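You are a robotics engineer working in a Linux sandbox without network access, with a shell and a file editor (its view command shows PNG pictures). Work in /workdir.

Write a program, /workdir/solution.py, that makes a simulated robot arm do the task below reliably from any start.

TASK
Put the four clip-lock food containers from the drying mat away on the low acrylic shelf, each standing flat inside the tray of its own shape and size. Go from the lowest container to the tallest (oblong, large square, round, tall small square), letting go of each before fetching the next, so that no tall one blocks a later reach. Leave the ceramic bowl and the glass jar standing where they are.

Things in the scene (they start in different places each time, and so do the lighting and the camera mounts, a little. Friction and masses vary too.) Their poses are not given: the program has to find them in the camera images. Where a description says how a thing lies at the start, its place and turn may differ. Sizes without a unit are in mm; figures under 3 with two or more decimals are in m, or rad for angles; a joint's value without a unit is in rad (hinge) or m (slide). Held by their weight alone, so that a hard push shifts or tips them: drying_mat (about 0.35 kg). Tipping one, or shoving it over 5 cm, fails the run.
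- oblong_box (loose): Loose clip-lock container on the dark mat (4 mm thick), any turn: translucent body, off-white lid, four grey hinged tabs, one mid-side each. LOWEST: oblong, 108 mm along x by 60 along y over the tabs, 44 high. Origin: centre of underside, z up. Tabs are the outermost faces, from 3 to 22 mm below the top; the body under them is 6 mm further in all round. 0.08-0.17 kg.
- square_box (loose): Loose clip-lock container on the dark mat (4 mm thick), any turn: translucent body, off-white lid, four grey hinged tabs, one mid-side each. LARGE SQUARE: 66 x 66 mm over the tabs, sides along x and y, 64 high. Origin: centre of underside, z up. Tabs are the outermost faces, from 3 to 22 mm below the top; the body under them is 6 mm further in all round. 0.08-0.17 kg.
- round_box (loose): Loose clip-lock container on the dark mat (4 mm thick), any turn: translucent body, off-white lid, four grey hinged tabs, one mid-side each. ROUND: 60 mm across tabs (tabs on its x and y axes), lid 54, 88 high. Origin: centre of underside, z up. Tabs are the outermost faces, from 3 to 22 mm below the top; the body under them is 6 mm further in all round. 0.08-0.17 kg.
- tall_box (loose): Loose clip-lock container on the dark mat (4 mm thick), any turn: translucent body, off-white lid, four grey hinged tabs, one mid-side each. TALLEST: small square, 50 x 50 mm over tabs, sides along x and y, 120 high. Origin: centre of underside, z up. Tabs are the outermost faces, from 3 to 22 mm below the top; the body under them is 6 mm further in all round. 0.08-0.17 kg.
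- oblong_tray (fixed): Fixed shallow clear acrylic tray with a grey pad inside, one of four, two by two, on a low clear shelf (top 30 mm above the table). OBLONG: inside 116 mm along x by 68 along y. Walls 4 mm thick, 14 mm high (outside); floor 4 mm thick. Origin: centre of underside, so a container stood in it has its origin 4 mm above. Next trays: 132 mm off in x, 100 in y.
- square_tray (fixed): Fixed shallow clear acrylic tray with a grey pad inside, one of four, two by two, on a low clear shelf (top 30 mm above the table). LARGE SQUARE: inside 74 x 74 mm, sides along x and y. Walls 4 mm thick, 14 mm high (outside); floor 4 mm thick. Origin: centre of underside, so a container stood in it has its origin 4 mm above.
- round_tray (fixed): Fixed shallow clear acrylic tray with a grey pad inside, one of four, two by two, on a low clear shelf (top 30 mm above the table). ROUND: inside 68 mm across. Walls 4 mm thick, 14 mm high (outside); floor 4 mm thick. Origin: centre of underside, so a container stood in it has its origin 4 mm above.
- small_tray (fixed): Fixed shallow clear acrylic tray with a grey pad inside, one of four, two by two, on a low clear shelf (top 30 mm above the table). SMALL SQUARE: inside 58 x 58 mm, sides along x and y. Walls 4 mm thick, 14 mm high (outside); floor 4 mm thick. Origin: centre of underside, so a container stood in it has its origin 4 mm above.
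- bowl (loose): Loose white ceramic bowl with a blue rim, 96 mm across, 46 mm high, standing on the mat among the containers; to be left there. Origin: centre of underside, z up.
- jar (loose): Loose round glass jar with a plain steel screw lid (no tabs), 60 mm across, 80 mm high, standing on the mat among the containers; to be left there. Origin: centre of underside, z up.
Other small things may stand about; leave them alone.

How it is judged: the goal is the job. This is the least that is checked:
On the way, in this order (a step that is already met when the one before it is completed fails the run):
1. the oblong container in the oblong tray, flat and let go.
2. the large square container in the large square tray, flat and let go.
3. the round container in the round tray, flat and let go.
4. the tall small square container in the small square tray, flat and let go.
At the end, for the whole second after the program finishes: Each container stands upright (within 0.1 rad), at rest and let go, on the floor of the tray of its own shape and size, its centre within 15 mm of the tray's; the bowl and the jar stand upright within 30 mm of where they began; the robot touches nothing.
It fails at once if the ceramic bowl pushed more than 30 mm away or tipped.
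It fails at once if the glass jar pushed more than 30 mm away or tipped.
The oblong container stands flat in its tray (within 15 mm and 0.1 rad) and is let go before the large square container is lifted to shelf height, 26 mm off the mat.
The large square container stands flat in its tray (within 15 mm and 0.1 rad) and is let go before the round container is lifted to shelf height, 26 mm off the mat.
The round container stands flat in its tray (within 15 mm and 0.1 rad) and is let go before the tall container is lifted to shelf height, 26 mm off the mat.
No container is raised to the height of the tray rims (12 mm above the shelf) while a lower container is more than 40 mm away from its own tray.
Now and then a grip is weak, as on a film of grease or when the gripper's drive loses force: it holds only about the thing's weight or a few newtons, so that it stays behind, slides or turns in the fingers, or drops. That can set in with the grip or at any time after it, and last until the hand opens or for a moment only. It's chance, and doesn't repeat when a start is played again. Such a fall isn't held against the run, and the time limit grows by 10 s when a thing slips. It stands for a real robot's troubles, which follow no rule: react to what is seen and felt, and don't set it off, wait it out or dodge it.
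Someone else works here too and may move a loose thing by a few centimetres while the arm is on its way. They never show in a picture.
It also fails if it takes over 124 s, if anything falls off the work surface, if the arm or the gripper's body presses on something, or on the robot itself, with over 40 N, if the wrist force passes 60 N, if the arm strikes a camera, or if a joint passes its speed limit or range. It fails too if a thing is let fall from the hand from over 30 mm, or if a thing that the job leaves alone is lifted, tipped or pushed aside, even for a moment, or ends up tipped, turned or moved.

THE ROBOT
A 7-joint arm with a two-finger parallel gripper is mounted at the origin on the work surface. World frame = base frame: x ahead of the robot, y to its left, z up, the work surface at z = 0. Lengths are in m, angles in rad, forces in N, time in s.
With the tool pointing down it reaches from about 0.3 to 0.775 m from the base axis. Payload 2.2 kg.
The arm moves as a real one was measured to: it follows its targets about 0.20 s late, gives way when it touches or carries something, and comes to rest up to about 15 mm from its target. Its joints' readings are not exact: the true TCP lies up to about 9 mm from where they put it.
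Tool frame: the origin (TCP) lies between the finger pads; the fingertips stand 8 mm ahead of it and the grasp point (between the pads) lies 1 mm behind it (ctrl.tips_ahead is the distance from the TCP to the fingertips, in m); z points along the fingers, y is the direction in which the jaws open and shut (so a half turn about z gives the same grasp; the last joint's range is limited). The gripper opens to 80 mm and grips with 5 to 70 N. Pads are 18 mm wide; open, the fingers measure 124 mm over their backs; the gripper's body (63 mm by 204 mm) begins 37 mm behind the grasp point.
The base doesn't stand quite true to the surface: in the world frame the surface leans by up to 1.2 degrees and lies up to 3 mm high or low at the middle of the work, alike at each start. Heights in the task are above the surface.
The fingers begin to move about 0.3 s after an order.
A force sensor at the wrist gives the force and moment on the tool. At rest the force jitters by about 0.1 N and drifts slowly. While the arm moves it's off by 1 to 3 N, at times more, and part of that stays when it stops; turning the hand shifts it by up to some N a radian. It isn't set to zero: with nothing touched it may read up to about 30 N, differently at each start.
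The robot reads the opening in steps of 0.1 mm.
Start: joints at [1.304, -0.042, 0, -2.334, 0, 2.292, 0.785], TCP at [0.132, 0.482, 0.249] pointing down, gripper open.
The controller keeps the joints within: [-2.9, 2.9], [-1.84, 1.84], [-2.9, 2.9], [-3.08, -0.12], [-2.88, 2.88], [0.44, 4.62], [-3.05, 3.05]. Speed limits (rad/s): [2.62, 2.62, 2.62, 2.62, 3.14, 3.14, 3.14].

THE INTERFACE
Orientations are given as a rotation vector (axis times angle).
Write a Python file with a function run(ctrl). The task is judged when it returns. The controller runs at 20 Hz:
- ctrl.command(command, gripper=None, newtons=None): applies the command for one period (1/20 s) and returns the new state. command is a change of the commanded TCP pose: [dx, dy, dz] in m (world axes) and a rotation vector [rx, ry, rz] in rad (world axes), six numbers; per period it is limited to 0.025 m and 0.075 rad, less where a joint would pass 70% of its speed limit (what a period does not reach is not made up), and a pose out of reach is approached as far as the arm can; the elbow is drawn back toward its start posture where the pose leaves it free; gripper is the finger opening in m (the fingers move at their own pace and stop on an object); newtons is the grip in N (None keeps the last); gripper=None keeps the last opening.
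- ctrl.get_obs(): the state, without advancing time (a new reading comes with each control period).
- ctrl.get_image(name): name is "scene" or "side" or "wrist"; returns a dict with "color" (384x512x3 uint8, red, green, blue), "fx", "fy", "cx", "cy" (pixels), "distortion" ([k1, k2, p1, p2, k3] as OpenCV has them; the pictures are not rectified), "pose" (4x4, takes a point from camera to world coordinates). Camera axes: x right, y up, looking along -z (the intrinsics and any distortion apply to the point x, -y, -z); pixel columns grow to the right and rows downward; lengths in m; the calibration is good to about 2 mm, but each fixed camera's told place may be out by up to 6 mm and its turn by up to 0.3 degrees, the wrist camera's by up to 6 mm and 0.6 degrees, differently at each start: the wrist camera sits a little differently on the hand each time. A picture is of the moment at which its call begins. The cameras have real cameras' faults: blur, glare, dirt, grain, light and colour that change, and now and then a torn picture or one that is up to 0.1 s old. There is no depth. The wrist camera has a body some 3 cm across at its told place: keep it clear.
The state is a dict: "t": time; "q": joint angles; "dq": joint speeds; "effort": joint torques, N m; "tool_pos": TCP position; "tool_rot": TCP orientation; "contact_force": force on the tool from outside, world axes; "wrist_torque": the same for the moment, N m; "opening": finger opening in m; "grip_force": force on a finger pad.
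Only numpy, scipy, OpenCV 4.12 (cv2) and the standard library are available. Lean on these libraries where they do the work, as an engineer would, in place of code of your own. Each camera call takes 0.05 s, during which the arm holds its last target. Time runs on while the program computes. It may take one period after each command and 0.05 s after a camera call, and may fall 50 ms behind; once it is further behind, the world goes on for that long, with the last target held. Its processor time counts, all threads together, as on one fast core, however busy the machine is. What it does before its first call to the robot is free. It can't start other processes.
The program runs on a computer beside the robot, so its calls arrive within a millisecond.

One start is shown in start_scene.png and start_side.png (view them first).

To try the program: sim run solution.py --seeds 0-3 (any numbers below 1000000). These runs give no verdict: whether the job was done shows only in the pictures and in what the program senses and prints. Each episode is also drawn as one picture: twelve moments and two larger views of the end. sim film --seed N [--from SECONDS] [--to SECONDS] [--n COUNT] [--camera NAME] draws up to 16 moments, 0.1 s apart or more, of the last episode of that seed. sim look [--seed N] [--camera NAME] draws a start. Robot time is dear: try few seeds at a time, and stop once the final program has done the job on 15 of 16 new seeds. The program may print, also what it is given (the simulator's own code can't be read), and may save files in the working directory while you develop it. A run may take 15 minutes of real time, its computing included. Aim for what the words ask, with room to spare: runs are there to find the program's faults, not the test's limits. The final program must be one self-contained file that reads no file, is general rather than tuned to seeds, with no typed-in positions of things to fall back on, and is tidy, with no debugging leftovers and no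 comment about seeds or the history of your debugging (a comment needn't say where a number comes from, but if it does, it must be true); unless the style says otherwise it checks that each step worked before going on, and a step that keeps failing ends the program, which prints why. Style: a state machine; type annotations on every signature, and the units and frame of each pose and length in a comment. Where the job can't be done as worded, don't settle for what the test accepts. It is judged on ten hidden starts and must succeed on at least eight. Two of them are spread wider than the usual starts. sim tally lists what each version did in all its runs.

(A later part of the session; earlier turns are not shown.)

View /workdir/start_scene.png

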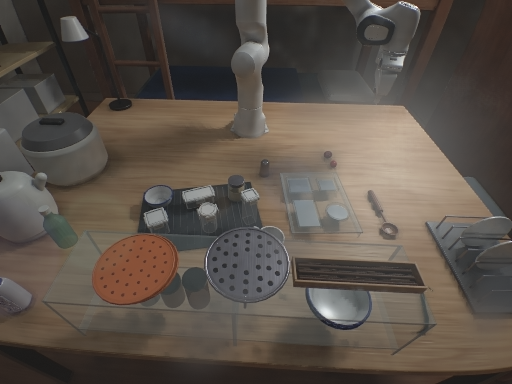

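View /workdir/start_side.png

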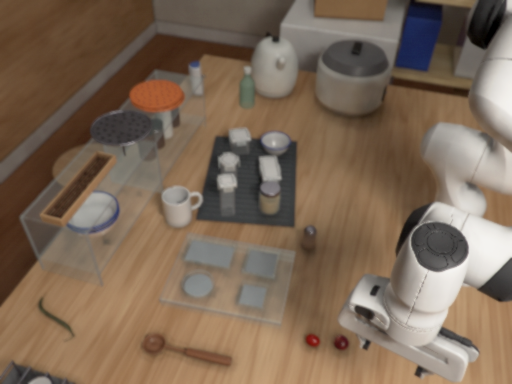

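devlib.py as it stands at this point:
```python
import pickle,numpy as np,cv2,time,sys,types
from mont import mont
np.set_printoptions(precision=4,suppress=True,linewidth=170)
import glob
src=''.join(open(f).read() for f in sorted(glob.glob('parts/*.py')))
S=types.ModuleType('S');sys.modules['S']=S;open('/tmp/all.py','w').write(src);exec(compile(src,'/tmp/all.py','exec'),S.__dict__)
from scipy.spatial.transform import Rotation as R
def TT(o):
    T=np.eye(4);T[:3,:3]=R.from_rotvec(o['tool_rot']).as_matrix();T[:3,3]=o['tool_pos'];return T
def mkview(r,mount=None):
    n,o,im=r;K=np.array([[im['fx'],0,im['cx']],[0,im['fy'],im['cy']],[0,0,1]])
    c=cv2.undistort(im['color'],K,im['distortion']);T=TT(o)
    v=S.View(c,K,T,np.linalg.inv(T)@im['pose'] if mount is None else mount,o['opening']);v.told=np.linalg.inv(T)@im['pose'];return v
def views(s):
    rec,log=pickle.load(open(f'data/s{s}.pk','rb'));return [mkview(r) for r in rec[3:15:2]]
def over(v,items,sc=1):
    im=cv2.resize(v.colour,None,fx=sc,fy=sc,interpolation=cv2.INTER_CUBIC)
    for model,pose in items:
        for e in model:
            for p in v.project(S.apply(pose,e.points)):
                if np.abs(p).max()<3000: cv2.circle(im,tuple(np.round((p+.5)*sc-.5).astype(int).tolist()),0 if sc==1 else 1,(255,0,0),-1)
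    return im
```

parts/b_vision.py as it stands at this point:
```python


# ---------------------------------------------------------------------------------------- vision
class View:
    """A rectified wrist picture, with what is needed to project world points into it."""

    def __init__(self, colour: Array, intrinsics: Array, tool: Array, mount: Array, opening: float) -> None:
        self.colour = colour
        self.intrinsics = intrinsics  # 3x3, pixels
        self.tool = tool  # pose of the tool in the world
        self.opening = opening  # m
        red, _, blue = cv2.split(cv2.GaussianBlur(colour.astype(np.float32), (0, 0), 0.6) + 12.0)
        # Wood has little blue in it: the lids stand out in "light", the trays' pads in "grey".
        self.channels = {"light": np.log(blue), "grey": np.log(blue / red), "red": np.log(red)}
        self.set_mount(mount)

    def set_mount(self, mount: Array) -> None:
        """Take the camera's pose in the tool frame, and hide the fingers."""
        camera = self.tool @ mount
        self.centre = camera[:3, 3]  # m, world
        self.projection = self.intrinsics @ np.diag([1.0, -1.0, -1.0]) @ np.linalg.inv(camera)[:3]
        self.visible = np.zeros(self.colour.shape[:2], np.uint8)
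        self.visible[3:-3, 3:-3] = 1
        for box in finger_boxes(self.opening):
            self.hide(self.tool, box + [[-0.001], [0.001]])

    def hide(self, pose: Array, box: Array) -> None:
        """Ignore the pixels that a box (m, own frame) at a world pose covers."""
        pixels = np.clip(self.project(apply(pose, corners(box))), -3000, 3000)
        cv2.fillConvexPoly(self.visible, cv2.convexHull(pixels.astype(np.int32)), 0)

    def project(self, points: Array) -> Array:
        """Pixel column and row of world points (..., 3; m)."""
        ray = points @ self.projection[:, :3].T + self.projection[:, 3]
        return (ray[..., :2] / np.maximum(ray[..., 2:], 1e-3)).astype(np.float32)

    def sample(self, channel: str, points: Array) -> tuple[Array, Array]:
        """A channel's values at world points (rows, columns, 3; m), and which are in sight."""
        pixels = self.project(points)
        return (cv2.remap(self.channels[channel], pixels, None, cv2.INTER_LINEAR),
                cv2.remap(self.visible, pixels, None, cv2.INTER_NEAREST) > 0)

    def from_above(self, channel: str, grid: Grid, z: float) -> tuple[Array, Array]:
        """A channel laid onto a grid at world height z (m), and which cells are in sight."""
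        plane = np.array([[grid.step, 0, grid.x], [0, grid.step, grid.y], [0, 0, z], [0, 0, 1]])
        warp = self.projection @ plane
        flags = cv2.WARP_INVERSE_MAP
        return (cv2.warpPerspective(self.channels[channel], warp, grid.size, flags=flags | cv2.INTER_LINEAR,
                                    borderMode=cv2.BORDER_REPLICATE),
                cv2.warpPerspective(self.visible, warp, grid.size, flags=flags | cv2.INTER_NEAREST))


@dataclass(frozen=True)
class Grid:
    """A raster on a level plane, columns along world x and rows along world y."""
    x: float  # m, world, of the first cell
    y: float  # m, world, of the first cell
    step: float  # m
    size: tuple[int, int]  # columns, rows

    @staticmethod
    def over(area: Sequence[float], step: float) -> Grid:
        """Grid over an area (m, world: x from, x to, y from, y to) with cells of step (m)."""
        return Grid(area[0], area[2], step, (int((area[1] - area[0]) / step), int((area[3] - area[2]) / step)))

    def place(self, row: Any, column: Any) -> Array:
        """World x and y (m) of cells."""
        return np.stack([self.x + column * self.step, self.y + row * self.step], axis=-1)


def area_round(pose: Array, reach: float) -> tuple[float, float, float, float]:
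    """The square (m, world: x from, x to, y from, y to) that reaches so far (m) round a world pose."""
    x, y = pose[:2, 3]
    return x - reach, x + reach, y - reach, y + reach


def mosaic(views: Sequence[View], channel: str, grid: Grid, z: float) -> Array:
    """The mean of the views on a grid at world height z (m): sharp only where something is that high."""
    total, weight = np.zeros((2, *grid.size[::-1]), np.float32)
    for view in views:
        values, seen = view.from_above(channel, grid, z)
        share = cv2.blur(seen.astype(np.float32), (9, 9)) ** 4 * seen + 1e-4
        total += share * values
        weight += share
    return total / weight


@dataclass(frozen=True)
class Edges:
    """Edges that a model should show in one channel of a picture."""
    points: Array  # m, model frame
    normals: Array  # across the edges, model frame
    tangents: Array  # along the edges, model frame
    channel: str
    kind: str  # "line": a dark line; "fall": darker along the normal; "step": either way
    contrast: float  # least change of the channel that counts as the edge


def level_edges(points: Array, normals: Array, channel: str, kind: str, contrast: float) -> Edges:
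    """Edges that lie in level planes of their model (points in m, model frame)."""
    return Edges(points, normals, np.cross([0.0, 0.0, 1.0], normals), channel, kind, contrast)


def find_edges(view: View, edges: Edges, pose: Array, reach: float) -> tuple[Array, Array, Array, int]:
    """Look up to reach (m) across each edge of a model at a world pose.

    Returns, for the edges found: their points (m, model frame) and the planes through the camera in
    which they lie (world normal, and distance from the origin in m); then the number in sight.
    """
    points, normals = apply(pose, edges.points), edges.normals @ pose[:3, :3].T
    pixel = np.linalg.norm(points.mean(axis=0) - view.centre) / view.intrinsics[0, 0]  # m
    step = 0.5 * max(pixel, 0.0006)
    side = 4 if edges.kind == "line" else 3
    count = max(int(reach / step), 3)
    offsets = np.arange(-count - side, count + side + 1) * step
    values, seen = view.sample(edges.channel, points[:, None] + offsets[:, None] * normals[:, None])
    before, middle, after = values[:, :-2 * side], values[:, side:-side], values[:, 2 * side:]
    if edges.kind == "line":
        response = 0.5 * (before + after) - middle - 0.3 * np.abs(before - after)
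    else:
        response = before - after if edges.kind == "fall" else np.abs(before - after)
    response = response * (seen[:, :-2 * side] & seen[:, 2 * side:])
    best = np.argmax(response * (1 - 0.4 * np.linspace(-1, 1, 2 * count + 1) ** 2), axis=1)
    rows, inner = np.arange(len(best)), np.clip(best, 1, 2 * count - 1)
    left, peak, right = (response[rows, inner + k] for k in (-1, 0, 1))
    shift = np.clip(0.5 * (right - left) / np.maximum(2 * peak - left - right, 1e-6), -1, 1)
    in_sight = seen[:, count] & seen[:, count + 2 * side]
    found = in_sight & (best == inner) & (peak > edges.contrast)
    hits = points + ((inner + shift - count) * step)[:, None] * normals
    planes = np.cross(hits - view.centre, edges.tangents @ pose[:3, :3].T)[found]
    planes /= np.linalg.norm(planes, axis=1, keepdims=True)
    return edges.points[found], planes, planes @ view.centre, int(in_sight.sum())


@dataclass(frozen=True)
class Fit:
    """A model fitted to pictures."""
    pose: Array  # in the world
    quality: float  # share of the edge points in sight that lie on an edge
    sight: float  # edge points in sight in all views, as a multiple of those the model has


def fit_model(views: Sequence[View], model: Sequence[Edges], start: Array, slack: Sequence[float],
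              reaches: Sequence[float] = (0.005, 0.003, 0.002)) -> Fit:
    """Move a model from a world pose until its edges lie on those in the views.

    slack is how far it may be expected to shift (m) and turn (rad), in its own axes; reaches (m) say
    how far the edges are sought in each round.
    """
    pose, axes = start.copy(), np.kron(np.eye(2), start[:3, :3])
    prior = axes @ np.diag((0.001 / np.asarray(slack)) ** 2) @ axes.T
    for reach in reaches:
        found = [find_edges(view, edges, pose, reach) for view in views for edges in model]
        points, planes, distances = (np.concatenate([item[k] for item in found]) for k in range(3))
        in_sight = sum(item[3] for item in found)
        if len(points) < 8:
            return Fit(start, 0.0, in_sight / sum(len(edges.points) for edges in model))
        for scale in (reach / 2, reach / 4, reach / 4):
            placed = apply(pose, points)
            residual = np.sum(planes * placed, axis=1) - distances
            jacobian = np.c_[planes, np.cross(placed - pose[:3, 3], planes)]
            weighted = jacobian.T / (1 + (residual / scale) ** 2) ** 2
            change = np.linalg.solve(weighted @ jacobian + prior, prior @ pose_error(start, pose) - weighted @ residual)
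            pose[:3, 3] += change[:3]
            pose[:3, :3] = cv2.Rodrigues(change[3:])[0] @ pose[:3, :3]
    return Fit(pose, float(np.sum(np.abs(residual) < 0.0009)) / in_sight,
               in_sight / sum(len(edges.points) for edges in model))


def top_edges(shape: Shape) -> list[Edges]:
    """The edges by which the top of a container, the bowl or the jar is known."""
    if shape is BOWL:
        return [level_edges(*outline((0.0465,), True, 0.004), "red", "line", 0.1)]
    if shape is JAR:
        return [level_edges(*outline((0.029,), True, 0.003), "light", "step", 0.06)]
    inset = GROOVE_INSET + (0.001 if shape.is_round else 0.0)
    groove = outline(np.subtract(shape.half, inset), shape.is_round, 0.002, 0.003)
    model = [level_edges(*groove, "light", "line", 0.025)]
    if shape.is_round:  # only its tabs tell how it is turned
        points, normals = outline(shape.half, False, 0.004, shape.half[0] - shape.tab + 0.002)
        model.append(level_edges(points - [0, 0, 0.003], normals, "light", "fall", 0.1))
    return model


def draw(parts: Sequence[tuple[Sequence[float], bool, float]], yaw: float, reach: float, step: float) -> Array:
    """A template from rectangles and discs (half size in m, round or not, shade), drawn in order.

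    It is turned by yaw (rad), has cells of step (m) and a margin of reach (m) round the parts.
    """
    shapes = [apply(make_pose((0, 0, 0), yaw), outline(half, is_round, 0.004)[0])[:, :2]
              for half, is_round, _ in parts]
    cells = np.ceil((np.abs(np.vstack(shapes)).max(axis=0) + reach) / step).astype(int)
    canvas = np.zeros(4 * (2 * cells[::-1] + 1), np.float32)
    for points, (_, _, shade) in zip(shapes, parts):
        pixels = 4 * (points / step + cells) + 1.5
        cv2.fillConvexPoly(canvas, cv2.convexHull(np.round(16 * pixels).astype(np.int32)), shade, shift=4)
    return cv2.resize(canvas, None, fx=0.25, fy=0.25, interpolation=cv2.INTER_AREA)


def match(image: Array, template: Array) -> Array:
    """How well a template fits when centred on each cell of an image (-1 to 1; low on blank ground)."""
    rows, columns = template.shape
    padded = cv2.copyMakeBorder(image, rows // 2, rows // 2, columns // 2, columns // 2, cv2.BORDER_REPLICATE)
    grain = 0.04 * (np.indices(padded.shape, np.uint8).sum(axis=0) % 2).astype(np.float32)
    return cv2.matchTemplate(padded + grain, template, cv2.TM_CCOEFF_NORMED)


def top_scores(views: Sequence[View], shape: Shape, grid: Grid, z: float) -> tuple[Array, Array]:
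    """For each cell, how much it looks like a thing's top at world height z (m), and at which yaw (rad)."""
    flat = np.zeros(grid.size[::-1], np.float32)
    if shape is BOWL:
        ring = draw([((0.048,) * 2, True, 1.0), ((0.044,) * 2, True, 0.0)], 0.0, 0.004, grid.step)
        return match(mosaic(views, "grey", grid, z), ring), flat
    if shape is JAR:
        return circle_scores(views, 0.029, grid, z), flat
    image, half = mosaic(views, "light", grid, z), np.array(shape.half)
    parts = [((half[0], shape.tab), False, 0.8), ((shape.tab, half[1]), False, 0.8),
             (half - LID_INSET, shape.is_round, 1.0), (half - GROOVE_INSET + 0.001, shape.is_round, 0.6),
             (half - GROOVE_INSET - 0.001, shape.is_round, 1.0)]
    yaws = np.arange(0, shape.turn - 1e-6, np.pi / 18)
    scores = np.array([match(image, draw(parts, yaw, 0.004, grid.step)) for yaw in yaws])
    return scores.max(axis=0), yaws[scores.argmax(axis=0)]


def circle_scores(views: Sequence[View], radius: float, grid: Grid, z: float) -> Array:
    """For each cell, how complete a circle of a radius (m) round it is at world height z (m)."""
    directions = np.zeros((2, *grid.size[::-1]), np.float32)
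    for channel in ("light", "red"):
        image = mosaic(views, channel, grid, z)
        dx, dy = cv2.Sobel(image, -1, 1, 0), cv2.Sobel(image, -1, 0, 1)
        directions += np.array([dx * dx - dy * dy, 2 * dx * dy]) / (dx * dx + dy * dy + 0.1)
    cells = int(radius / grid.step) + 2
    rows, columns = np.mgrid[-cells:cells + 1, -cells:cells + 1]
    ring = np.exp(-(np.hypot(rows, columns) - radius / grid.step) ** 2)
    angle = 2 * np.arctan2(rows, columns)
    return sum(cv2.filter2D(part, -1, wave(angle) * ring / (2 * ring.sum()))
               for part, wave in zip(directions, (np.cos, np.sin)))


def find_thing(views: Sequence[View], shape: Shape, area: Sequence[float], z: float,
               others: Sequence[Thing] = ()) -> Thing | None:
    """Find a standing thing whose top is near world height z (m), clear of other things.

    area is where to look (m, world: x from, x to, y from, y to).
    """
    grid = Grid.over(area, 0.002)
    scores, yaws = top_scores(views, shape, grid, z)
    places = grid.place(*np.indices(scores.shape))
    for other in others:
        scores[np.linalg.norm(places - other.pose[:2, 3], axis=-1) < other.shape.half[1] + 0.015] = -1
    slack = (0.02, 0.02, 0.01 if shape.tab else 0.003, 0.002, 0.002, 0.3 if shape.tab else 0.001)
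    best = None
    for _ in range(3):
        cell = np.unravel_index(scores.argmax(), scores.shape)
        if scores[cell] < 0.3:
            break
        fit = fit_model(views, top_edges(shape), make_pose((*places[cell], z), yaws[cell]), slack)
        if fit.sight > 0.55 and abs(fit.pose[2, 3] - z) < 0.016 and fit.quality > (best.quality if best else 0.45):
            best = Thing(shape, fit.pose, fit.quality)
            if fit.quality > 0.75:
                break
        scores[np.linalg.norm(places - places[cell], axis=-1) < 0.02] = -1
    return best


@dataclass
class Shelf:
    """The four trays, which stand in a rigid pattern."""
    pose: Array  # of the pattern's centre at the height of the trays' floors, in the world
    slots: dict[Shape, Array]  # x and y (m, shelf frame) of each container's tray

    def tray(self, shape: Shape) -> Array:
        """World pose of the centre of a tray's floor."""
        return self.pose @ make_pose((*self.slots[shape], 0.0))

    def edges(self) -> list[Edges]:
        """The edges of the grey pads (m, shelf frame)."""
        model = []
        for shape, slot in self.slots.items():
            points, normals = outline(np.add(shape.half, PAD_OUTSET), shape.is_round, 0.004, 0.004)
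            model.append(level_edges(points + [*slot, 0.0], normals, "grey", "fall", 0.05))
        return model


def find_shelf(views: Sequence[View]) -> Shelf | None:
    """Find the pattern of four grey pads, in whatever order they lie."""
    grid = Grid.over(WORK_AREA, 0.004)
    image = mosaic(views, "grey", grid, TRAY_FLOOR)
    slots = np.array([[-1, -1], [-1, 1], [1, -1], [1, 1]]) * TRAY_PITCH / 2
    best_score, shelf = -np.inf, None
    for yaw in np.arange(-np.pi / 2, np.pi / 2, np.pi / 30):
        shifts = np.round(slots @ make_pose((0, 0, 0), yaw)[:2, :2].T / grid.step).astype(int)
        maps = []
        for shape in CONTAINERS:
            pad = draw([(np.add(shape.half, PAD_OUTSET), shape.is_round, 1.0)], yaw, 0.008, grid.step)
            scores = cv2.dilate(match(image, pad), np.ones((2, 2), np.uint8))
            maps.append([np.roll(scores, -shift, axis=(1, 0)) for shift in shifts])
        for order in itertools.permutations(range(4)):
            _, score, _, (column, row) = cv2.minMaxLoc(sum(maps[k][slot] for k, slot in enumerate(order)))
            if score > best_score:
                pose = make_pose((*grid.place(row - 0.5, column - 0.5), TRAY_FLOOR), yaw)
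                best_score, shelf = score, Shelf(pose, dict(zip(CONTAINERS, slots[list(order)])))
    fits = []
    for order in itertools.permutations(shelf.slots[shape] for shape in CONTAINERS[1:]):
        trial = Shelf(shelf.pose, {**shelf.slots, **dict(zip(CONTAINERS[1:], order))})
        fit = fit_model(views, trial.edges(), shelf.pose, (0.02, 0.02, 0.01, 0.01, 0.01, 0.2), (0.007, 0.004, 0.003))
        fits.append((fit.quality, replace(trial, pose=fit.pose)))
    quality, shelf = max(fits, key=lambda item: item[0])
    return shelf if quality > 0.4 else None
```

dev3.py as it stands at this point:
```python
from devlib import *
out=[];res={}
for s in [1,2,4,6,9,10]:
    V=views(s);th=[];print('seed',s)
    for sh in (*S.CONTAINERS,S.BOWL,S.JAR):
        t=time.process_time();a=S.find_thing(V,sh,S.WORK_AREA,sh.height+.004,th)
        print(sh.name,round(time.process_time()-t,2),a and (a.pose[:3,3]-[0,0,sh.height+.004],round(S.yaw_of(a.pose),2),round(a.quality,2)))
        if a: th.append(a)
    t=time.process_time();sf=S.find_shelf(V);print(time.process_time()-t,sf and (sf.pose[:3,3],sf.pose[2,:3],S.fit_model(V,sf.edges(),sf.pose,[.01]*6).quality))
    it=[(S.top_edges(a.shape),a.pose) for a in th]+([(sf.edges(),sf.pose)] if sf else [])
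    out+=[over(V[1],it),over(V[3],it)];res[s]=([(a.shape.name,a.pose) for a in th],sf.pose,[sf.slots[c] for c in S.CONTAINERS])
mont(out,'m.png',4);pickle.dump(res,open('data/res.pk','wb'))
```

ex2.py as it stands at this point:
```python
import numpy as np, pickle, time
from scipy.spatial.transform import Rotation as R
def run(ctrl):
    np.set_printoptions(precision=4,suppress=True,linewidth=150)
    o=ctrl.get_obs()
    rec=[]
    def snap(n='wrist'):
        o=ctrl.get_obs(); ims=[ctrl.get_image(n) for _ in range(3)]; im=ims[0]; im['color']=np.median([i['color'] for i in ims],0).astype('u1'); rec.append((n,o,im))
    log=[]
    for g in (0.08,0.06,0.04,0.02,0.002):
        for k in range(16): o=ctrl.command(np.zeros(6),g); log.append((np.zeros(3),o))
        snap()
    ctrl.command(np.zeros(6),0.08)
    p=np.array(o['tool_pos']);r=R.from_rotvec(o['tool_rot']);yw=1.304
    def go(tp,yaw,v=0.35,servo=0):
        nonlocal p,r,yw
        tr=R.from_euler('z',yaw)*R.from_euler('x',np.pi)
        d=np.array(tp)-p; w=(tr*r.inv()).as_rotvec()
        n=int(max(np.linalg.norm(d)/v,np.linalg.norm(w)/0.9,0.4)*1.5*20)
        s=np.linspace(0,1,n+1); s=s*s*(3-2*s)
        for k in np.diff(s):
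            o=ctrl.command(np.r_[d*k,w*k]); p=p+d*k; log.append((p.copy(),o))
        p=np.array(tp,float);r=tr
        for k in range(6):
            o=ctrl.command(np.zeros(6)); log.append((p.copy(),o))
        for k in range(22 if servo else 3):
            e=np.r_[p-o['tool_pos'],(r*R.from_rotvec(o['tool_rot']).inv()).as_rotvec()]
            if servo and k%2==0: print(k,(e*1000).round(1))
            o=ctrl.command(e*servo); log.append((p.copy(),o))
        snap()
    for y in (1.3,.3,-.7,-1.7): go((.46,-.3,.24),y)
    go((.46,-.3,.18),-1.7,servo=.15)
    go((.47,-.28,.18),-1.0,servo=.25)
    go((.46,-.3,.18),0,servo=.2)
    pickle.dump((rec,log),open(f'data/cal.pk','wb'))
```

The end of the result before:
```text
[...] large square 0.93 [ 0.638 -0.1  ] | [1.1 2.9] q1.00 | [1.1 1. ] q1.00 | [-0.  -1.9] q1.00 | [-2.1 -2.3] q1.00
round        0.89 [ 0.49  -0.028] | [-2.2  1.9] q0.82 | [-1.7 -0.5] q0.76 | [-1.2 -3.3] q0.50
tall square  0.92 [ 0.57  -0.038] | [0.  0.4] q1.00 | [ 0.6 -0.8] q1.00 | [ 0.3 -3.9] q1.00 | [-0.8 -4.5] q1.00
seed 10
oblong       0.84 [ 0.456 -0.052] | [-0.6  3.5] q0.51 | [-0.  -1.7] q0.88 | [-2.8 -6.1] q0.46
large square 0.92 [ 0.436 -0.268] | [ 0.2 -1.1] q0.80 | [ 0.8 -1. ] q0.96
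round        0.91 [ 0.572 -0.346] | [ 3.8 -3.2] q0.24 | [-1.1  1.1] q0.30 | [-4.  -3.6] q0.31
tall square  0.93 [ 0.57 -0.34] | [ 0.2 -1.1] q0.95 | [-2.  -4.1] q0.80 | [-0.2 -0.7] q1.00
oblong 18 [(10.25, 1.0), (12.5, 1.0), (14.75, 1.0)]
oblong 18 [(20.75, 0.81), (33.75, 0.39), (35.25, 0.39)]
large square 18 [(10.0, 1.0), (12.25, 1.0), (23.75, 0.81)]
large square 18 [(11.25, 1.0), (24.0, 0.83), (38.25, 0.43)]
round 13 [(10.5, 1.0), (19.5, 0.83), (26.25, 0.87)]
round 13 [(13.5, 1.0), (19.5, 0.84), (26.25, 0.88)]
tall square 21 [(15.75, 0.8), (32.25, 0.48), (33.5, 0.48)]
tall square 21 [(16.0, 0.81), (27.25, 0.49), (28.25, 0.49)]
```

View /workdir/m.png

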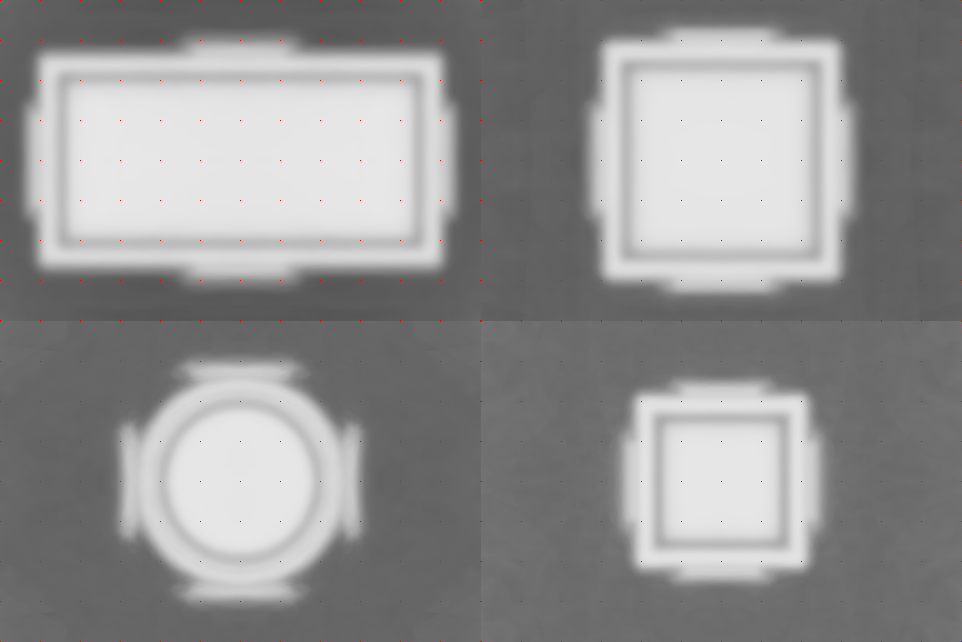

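```bash
cd /workdir; python3 - <<'E'
s=open('parts/b_vision.py').read()
s=s.replace('''        red, _, blue = cv2.split(cv2.GaussianBlur(colour.astype(np.float32), (0, 0), 0.6) + 12.0)
''','''        red, _, blue = cv2.split(cv2.GaussianBlur(colour.astype(np.float32), (0, 0), 0.6) + 12.0)
''')
s=s.replace('''kind: str  # "line": a dark line; "fall": darker along the normal; "step": either way''','''kind: str  # "dip" or "ridge": a line of lower or higher value; "fall": lower outside; "step": either way''')
s=s.replace('''side = 4 if edges.kind == "line" else 3''','''side = 4 if edges.kind in ("dip", "ridge") else 3''')
s=s.replace('''    if edges.kind == "line":
        response = 0.5 * (before + after) - middle - 0.3 * np.abs(before - after)
''','''    if edges.kind in ("dip", "ridge"):
        depth = 0.5 * (before + after) - middle
        response = (depth if edges.kind == "dip" else -depth) - 0.3 * np.abs(before - after)
''')
s=s.replace('''True, 0.004), "red", "line", 0.1)]''','''True, 0.004), "grey", "ridge", 0.05)]''').replace('"light", "line", 0.025','"light", "dip", 0.02')
s=s.replace("(0.001 if shape.is_round else 0.0)","(0.0014 if shape.is_round else 0.0)")
a=s.index("def find_thing");b=s.index("@dataclass\nclass Shelf")
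s=s[:a]+'''def fit_each(views: Sequence[View], model: Sequence[Edges], start: Array, slack: Sequence[float]) -> Fit:
    """Like fit_model, for views whose poses disagree by a few mm: the mean of the better single fits."""
    points = apply(start, np.vstack([edges.points for edges in model]))[None]
    fits = [fit_model([view], model, start, slack, (0.007, 0.004, 0.003, 0.002))
            for view in views if view.sample("light", points)[1].mean() > 0.6]
    if not fits:
        return Fit(start, 0.0, 0.0)
    fits = sorted(fits, key=lambda fit: -fit.quality)[:len(fits) // 2 + 1]
    weights = np.array([fit.quality for fit in fits]) ** 4 + 1e-9
    pose = fits[0].pose.copy()
    pose[:3, 3] = np.average([fit.pose[:3, 3] for fit in fits], axis=0, weights=weights)
    return Fit(pose, float(np.mean([fit.quality for fit in fits])), sum(fit.sight for fit in fits))


def find_thing(views: Sequence[View], shape: Shape, area: Sequence[float], z: float,
               others: Sequence[Thing] = ()) -> Thing | None:
    """Find a standing thing whose top is near world height z (m), clear of other things.

    area is where to look (m, world: x from, x to, y from, y to).
    """
    grid = Grid.over(area, 0.002)
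    scores, yaws = top_scores(views, shape, grid, z)
    places = grid.place(*np.indices(scores.shape))
    for other in others:
        scores[np.linalg.norm(places - other.pose[:2, 3], axis=-1) < other.shape.half[1] + 0.015] = -1
    slack = (0.02, 0.02, 0.01, 0.002, 0.002, 0.3) if shape.tab else (0.02, 0.02, 0.0003, 0.001, 0.001, 0.001)
    best = None
    for _ in range(4):
        cell = np.unravel_index(scores.argmax(), scores.shape)
        if scores[cell] < 0.2:
            break
        fit = fit_each(views, top_edges(shape), make_pose((*places[cell], z), yaws[cell]), slack)
        if abs(fit.pose[2, 3] - z) < 0.024 and fit.quality > (best.quality + 0.1 if best else 0.45):
            best = Thing(shape, fit.pose, fit.quality)
            if fit.quality > 0.7:
                break
        scores[np.linalg.norm(places - places[cell], axis=-1) < 0.02] = -1
    return best


'''+s[b:]
s=s.replace("fit = fit_model(views, trial.edges(), shelf.pose, (0.02, 0.02, 0.01, 0.01, 0.01, 0.2), (0.007, 0.004, 0.003))","fit = fit_each(views, trial.edges(), shelf.pose, (0.02, 0.02, 0.01, 0.005, 0.005, 0.2))")
s+='''

def find_clutter(views: Sequence[View]) -> Array:
    """Points (m, world) on anything that stands up from the surface, by a sweep of level planes.

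    A point counts if the views agree there, and better than anywhere else along their lines of sight.
    """
    grid = Grid.over(np.add(WORK_AREA, (-0.04, 0.06, -0.04, 0.0)), 0.004)
    heights = np.arange(-0.016, 0.24, 0.008)
    for view in views:
        shade = view.channels["light"] + view.channels["red"]
        view.channels["detail"] = np.tanh(4 * (cv2.GaussianBlur(shade, (0, 0), 1.6) - cv2.GaussianBlur(shade, (0, 0), 4)))
    scores = []
    for z in heights:
        total, squares, count = np.zeros((3, *grid.size[::-1]), np.float32)
        for view in views:
            detail, seen = view.from_above("detail", grid, z)
            detail *= seen
            total += detail
            squares += detail * detail
            count += seen
        shared = cv2.blur((total * total - squares) / np.maximum(count - 1, 1), (5, 5))
        scores.append(shared / (cv2.blur(squares, (5, 5)) + 0.01 * count + 1e-6) * (count >= 2))
    scores = np.array(scores)
    level, row, column = np.nonzero((scores > 0.55) & (heights > 0.03)[:, None, None])
    points, score = np.c_[grid.place(row, column), heights[level]], scores[level, row, column]
    wins, losses = np.zeros((2, len(points)))
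    for view in views:
        rays = points - view.centre
        best = np.zeros(len(points))
        for z, plane in zip(heights, scores):
            cells = ((view.centre[:2] + rays[:, :2] * (z - view.centre[2]) / rays[:, 2:] - (grid.x, grid.y)) / grid.step)
            cells = np.clip(np.round(cells).astype(int), 0, np.subtract(grid.size, 1))
            best = np.maximum(best, plane[cells[:, 1], cells[:, 0]] + (0.15 if z < 0.02 else 0.0))
        pixels = np.clip(view.project(points), 0, np.subtract(view.visible.shape[::-1], 1)).astype(int)
        seen = view.visible[pixels[:, 1], pixels[:, 0]] > 0
        wins += seen & (score >= best - 0.01)
        losses += seen & (score < best - 0.01)
    return points[(wins >= 2) & (wins > losses)]
'''
open('parts/b_vision.py','w').write(s)
E
cat >> dev3.py <<'E'
out=[]
for s in [1,2,4,6,9,10]:
    V=views(s);t=time.process_time();P=S.find_clutter(V);print(time.process_time()-t,len(P))
    g=S.Grid.over((.2,.86,-.66,.3),.0015);m=np.exp(S.mosaic(V,'light',g,0.0));m=np.dstack([np.clip(m*.7,0,255).astype('u1')]*3)
    for p in P[np.argsort(P[:,2])]:
        c=cv2.applyColorMap(np.uint8([[min(255,p[2]/.24*255)]]),cv2.COLORMAP_JET)[0,0,::-1]
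        cv2.circle(m,(int((p[0]-g.x)/g.step),int((p[1]-g.y)/g.step)),1,c.tolist(),-1)
    out.append(m)
mont(out,'m2.png',3)
E
python3 dev3.py
```

View /workdir/m.png

View /workdir/m2.png

```text
seed 1
oblong 0.13 (array([ 0.6787, -0.2142, -0.0016]), 1.86, 1.0)
large square 0.07 (array([ 0.579 , -0.2672, -0.0048]), 0.98, 1.0)
round 0.07 (array([ 0.4735, -0.1687, -0.002 ]), 1.48, 0.85)
tall square 0.07 (array([ 0.4658, -0.0348, -0.0071]), -0.03, 1.0)
bowl 0.04 (array([ 0.6075, -0.1074,  0.    ]), -0.0, 0.77)
jar 0.1 (array([ 0.5388,  0.0209, -0.    ]), -0.0, 0.66)
0.20119693800000005 (array([0.457 , 0.2677, 0.0383]), array([0.0037, 0.0035, 1.    ]), 0.6904761904761905)
seed 2
oblong 0.11 (array([ 0.5241, -0.1515, -0.0038]), 0.09, 1.0)
large square 0.06 (array([ 0.3681, -0.4002, -0.0061]), 1.29, 1.0)
round 0.07 (array([ 0.4695, -0.3745, -0.0017]), 0.67, 0.86)
tall square 0.07 (array([ 0.5421, -0.2905, -0.0069]), 0.37, 1.0)
bowl 0.04 (array([ 0.3939, -0.1614,  0.0001]), 0.0, 0.99)
jar 0.1 (array([ 0.3844, -0.2933, -0.    ]), 0.0, 0.5)
0.20530599000000005 (array([0.5553, 0.2167, 0.037 ]), array([0.0007, 0.0027, 1.    ]), 0.4279210925644917)
seed 4
oblong 0.1 (array([ 0.3707, -0.3355, -0.0067]), 1.3, 1.0)
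large square 0.07 (array([ 0.5396, -0.4692, -0.0095]), -0.04, 1.0)
round 0.08 (array([ 0.4062, -0.1876, -0.0023]), 0.08, 0.85)
tall square 0.07 (array([ 0.4996, -0.2381, -0.0105]), 0.23, 1.0)
bowl 0.04 (array([ 0.5276, -0.3444,  0.    ]), 0.0, 1.0)
jar 0.11 (array([ 0.3997, -0.4655,  0.    ]), -0.0, 0.65)
0.22267661500000013 (array([0.5984, 0.171 , 0.0353]), array([0.0019, 0.0024, 1.    ]), 0.44021024967148487)
seed 6
oblong 0.11 (array([ 0.6129, -0.3416,  0.0033]), 1.24, 1.0)
large square 0.07 (array([ 0.5384, -0.0525,  0.0003]), 0.63, 1.0)
round 0.08 (array([ 0.6009, -0.1185,  0.0043]), 0.13, 0.88)
tall square 0.07 (array([ 0.5362, -0.2946, -0.0026]), 1.47, 1.0)
bowl 0.05 (array([ 0.4798, -0.1966,  0.    ]), -0.0, 0.54)
jar 0.1 (array([ 0.6165, -0.2203, -0.    ]), 0.0, 0.6)
0.19614624599999964 (array([0.5318, 0.3383, 0.0448]), array([-0.0004,  0.0015,  1.    ]), 0.6636363636363637)
seed 9
oblong 0.11 (array([ 0.5192, -0.1611, -0.0024]), 2.41, 1.0)
large square 0.07 (array([ 0.6385, -0.0991,  0.0007]), 0.69, 1.0)
round 0.08 (array([ 0.4885, -0.0288,  0.001 ]), 0.72, 0.81)
tall square 0.07 (array([ 0.5704, -0.0395, -0.001 ]), 1.01, 1.0)
bowl 0.04 (array([ 0.6591, -0.26  ,  0.0001]), -0.0, 0.72)
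jar 0.11 (array([ 0.5395, -0.2924, -0.    ]), 0.0, 0.62)
0.20179822800000036 (array([0.5827, 0.2849, 0.0443]), array([0.0049, 0.0005, 1.    ]), 0.5648312611012434)
seed 10
oblong 0.1 (array([ 0.4541, -0.0523, -0.0077]), 0.04, 0.99)
large square 0.07 (array([ 0.4338, -0.2701, -0.0086]), -0.02, 1.0)
round 0.08 (array([ 0.4518, -0.3766, -0.0051]), 1.39, 0.87)
tall square 0.07 (array([ 0.5705, -0.3436, -0.0094]), 0.42, 1.0)
bowl 0.04 (array([ 0.5627, -0.2206,  0.    ]), -0.0, 0.98)
jar 0.1 (array([ 0.5718, -0.0886, -0.    ]), 0.0, 0.53)
0.20680465000000048 (array([0.4473, 0.3194, 0.0349]), array([0.0018, 0.0017, 1.    ]), 0.6625310173697271)
0.18802409300000011 1675
0.17664669800000077 1972
0.18057976999999958 1554
0.16629448400000157 1820
0.18242883100000284 2133
0.17635709700000035 1547
```

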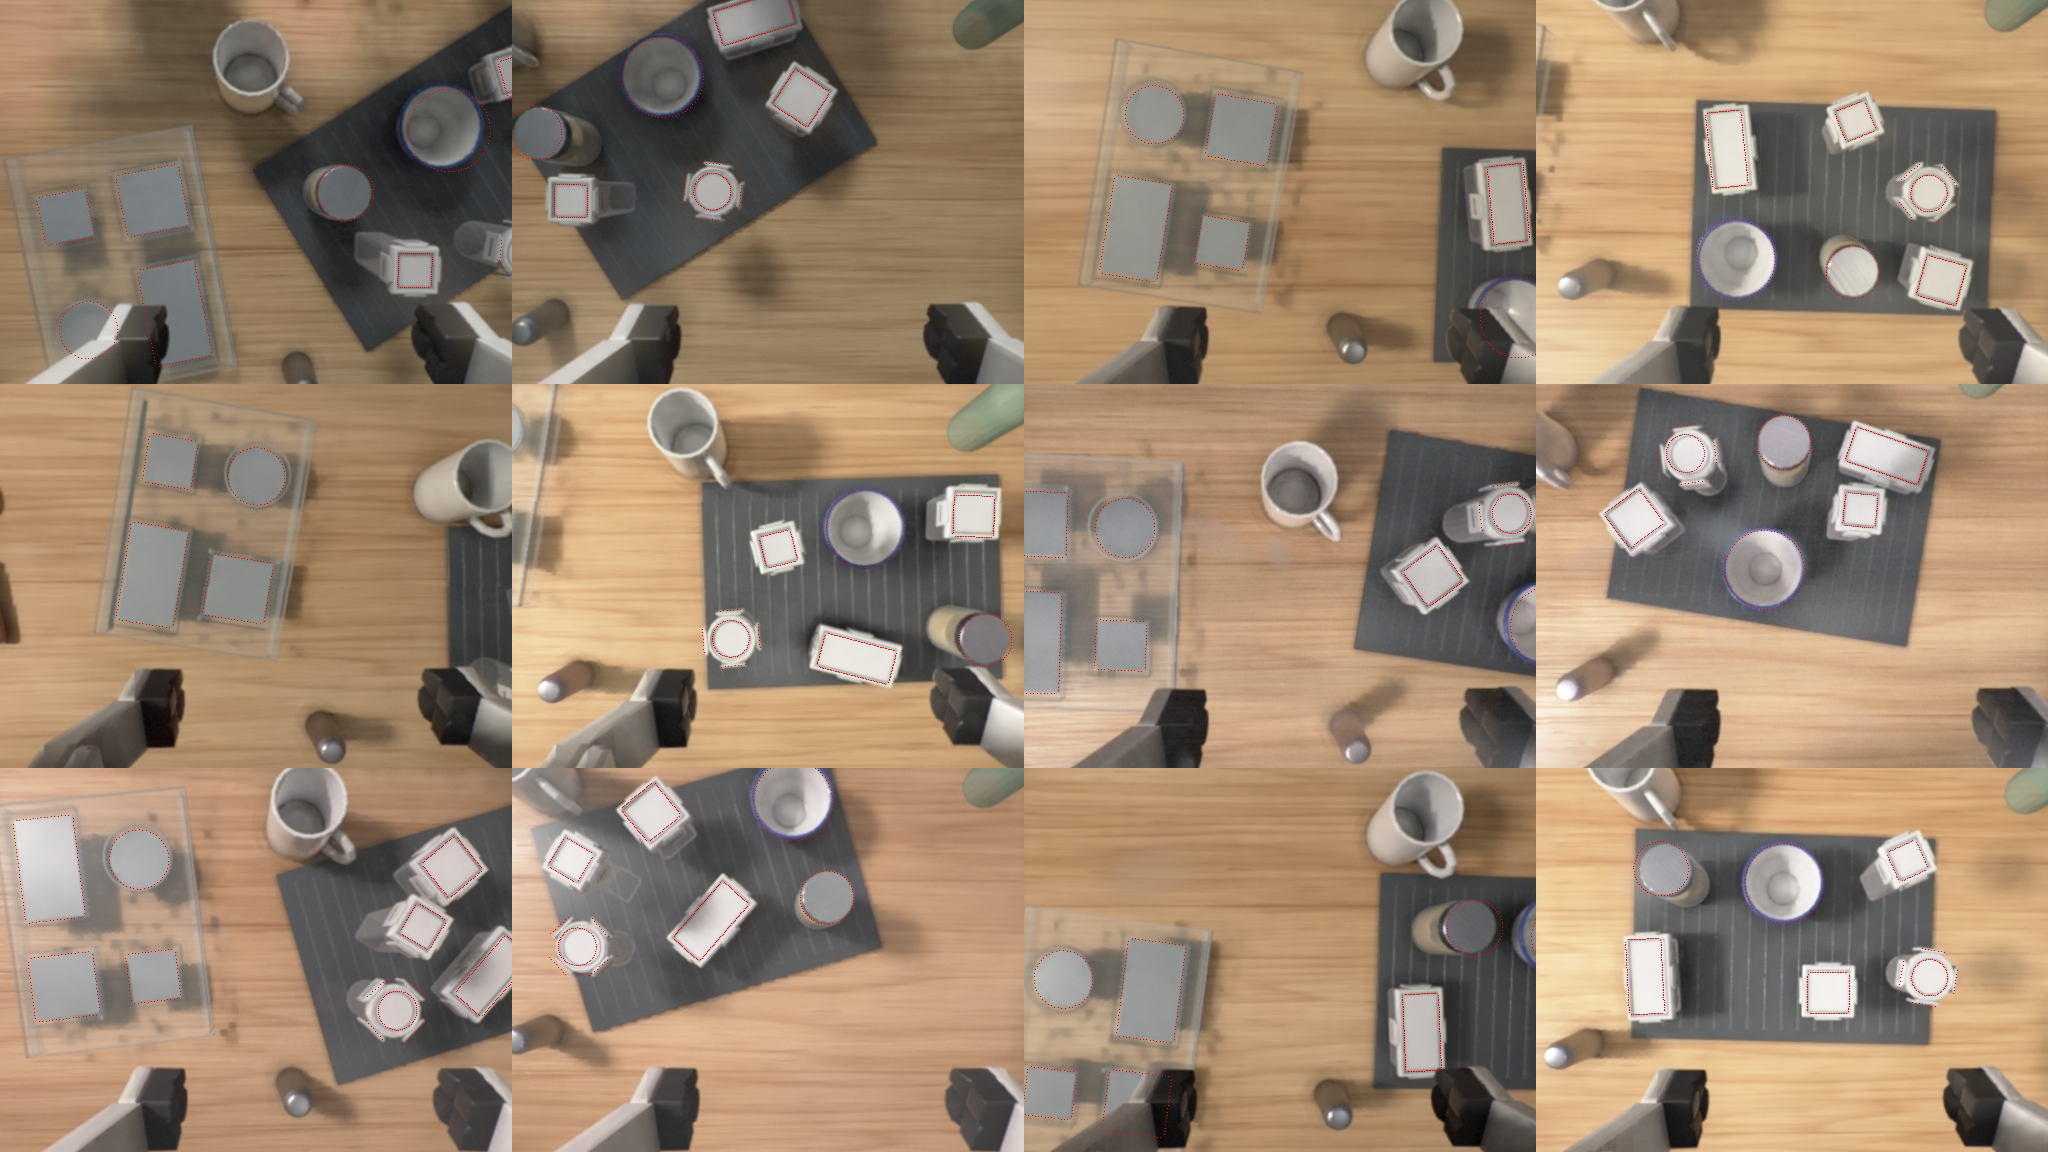

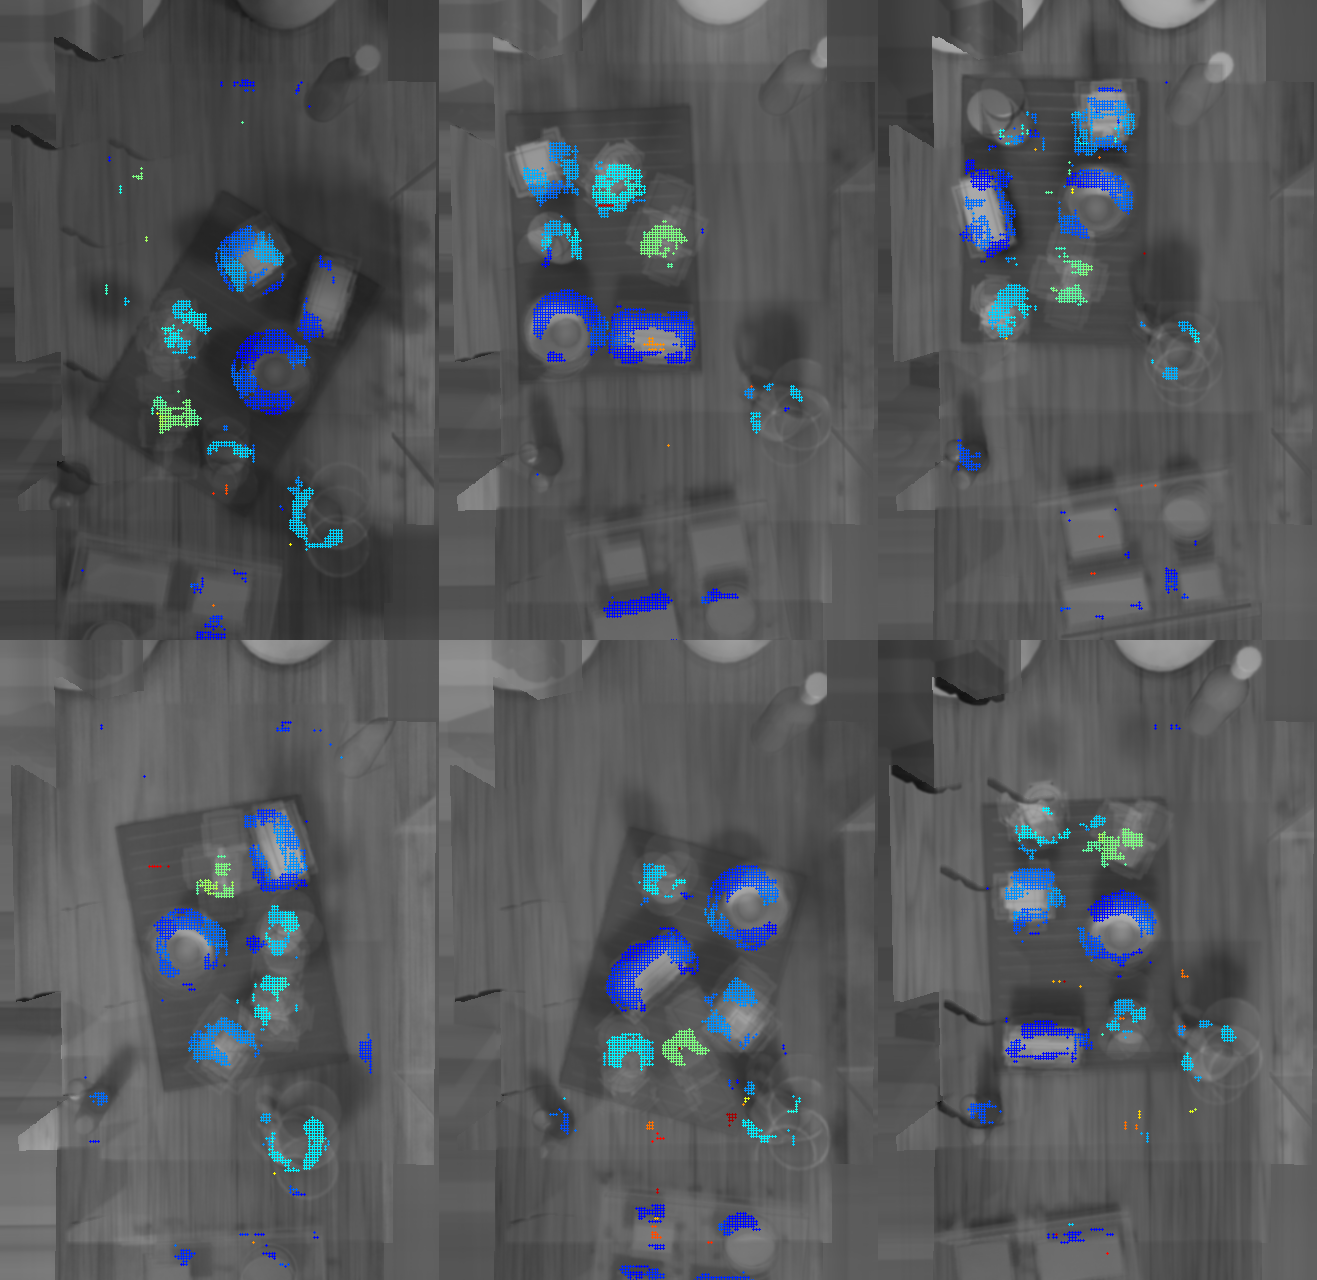

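```bash
cd /workdir; cat > dev5.py <<'E'
from devlib import *
from scipy.optimize import least_squares
res=pickle.load(open('data/res.pk','rb'))
out=[]
for s in [1,2,4,6,9,10]:
    V=views(s);th,sp,sl=res[s];sf=S.Shelf(sp,dict(zip(S.CONTAINERS,sl)))
    f=S.fit_model([V[0]],sf.edges(),sp,(.02,.02,.01,.005,.005,.2));sf.pose=f.pose
    e=sf.edges();o=[]
    for k in range(4):
        offs=np.arange(-8,9)*.001
        P=S.apply(f.pose,e[k].points[:,None]+offs[:,None]*e[k].normals[:,None]);a,m=V[0].sample('grey',P)
        o.append(np.median(a[m.all(1)],0))
    print(s,(np.mean(o,0)*100).round())
    if s in(2,4):
        u,w=np.meshgrid(np.arange(-280,281)*.0005,np.arange(-220,221)*.0005)
        px=V[0].project(S.apply(f.pose,np.stack([u,w,0*u],-1)));c=cv2.remap(V[0].colour,px,None,cv2.INTER_CUBIC)
        g=cv2.remap(V[0].channels['grey'],px,None,cv2.INTER_CUBIC);g=np.dstack([np.clip((g+.7)*300,0,255).astype('u1')]*3)
        for k in e:
            for p in k.points: c[int(round(p[1]/.0005+220)),int(round(p[0]/.0005+280))]=g[int(round(p[1]/.0005+220)),int(round(p[0]/.0005+280))]=(255,0,0)
        out+=[c,g]
mont(out,'m.png',2)
# hand-eye
rec,_=pickle.load(open('data/cal.pk','rb'));VV=[mkview(r) for r in rec[5:]]+views(4)[2:]
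obs=[]
for i,v in enumerate(VV):
    for k,(n,p) in enumerate(res[4][0][:4]):
        sh=S.CONTAINERS[k];a=S.find_thing([v],sh,S.area_round(p,.06),p[2,3])
        if a and a.quality>.75:
            print(i,n,((a.pose[:3,3]-p[:3,3])*1000).round(1),round(a.quality,2));obs.append((i,k,S.apply(np.linalg.inv(v.tool@v.told),a.pose[:3,3])))
def f(x):
    M=VV[0].told.copy();M[:3,3]+=x[:3];M[:3,:3]=M[:3,:3]@R.from_rotvec(x[3:6]).as_matrix();r=[]
    for i,k,c in obs:
        d=S.apply(np.linalg.inv(VV[i].tool@M),x[6+3*k:9+3*k]);n=np.linalg.norm
        r+=list((d/n(d)-c/n(c))*n(c)/.001)+[(n(d)-n(c))/.003]
    return np.r_[r,x[:3]/.005,x[3:6]/.01]
s=least_squares(f,np.r_[np.zeros(6),np.ravel([p[:3,3] for n,p in res[4][0][:4]])]);print(s.x[:6]*1000,np.std(s.fun),1000*np.sqrt(np.diag(np.linalg.inv(s.jac.T@s.jac)))[:6])
E
python3 dev5.py
```

View /workdir/m.png

```text
1 [  6.   6.   6.   5.   5.   3.   1.  -3.  -7. -11. -14. -17. -20. -21. -23. -23. -24.]
2 [ -4.  -4.  -4.  -4.  -5.  -7.  -9. -13. -17. -22. -25. -27. -29. -31. -31. -32. -33.]
4 [ -0.  -0.  -0.  -1.  -2.  -3.  -5.  -9. -12. -16. -19. -22. -24. -26. -27. -27. -28.]
6 [  2.   2.   2.   2.   1.   0.  -2.  -5.  -9. -12. -15. -16. -17. -18. -19. -19. -19.]
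9 [  1.   1.   1.   0.  -0.  -2.  -5.  -8. -12. -16. -19. -22. -24. -25. -25. -26. -25.]
10 [  1.   1.   1.   1.   0.  -1.  -3.  -5.  -9. -12. -15. -17. -19. -20. -21. -22. -22.]
0 oblong [-1.2 -1.4  0.2] 1.0
0 round [-5.  -2.3 -7. ] 0.88
0 tall square [-1.5 -0.7 -0.9] 1.0
1 oblong [-1.  -0.1  0.9] 1.0
1 round [-3.  -2.6 -1.3] 0.83
1 tall square [-3.2  0.7 -1.9] 1.0
2 oblong [-0.9  0.6  0.2] 1.0
2 tall square [-2.8  2.3  1.4] 1.0
3 oblong [ 0.   0.9 -0.3] 1.0
3 tall square [-1.7  2.6  2.6] 1.0
4 oblong [-0.1  2.2 -0.5] 0.99
4 round [-1.8 -9.3  5.5] 0.82
4 tall square [-2.4 -1.3  9.3] 1.0
5 oblong [-0.3  2.   0.3] 1.0
5 round [-5.4  1.4 -6.3] 0.85
6 oblong [-0.3  1.1  1.4] 1.0
6 tall square [-3.2  2.8 -0. ] 0.98
7 round [ 0.   0.8 -3.2] 0.87
7 tall square [ 1.3 -1.1 -0.9] 1.0
8 oblong [2.  0.8 0.1] 1.0
8 large square [ 4.7 -0.5 -1.4] 0.9
8 round [-0.2 -0.9  3.1] 0.85
8 tall square [ 1.4  0.7 -0.3] 1.0
9 oblong [-2.1 -0.8 -0.4] 1.0
9 large square [-0.7 -0.4 -2.3] 1.0
9 tall square [-2.8  0.2 -1.7] 1.0
10 large square [0.7 0.  1.5] 1.0
10 tall square [-2.5 -0.3 -0.2] 1.0
[  1.1266  -0.1315  -5.8905   1.1784  -0.5856 -11.1675] 0.8597931911289703 [0.9124 0.7811 2.3782 3.6964 2.6972 2.6914]
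```

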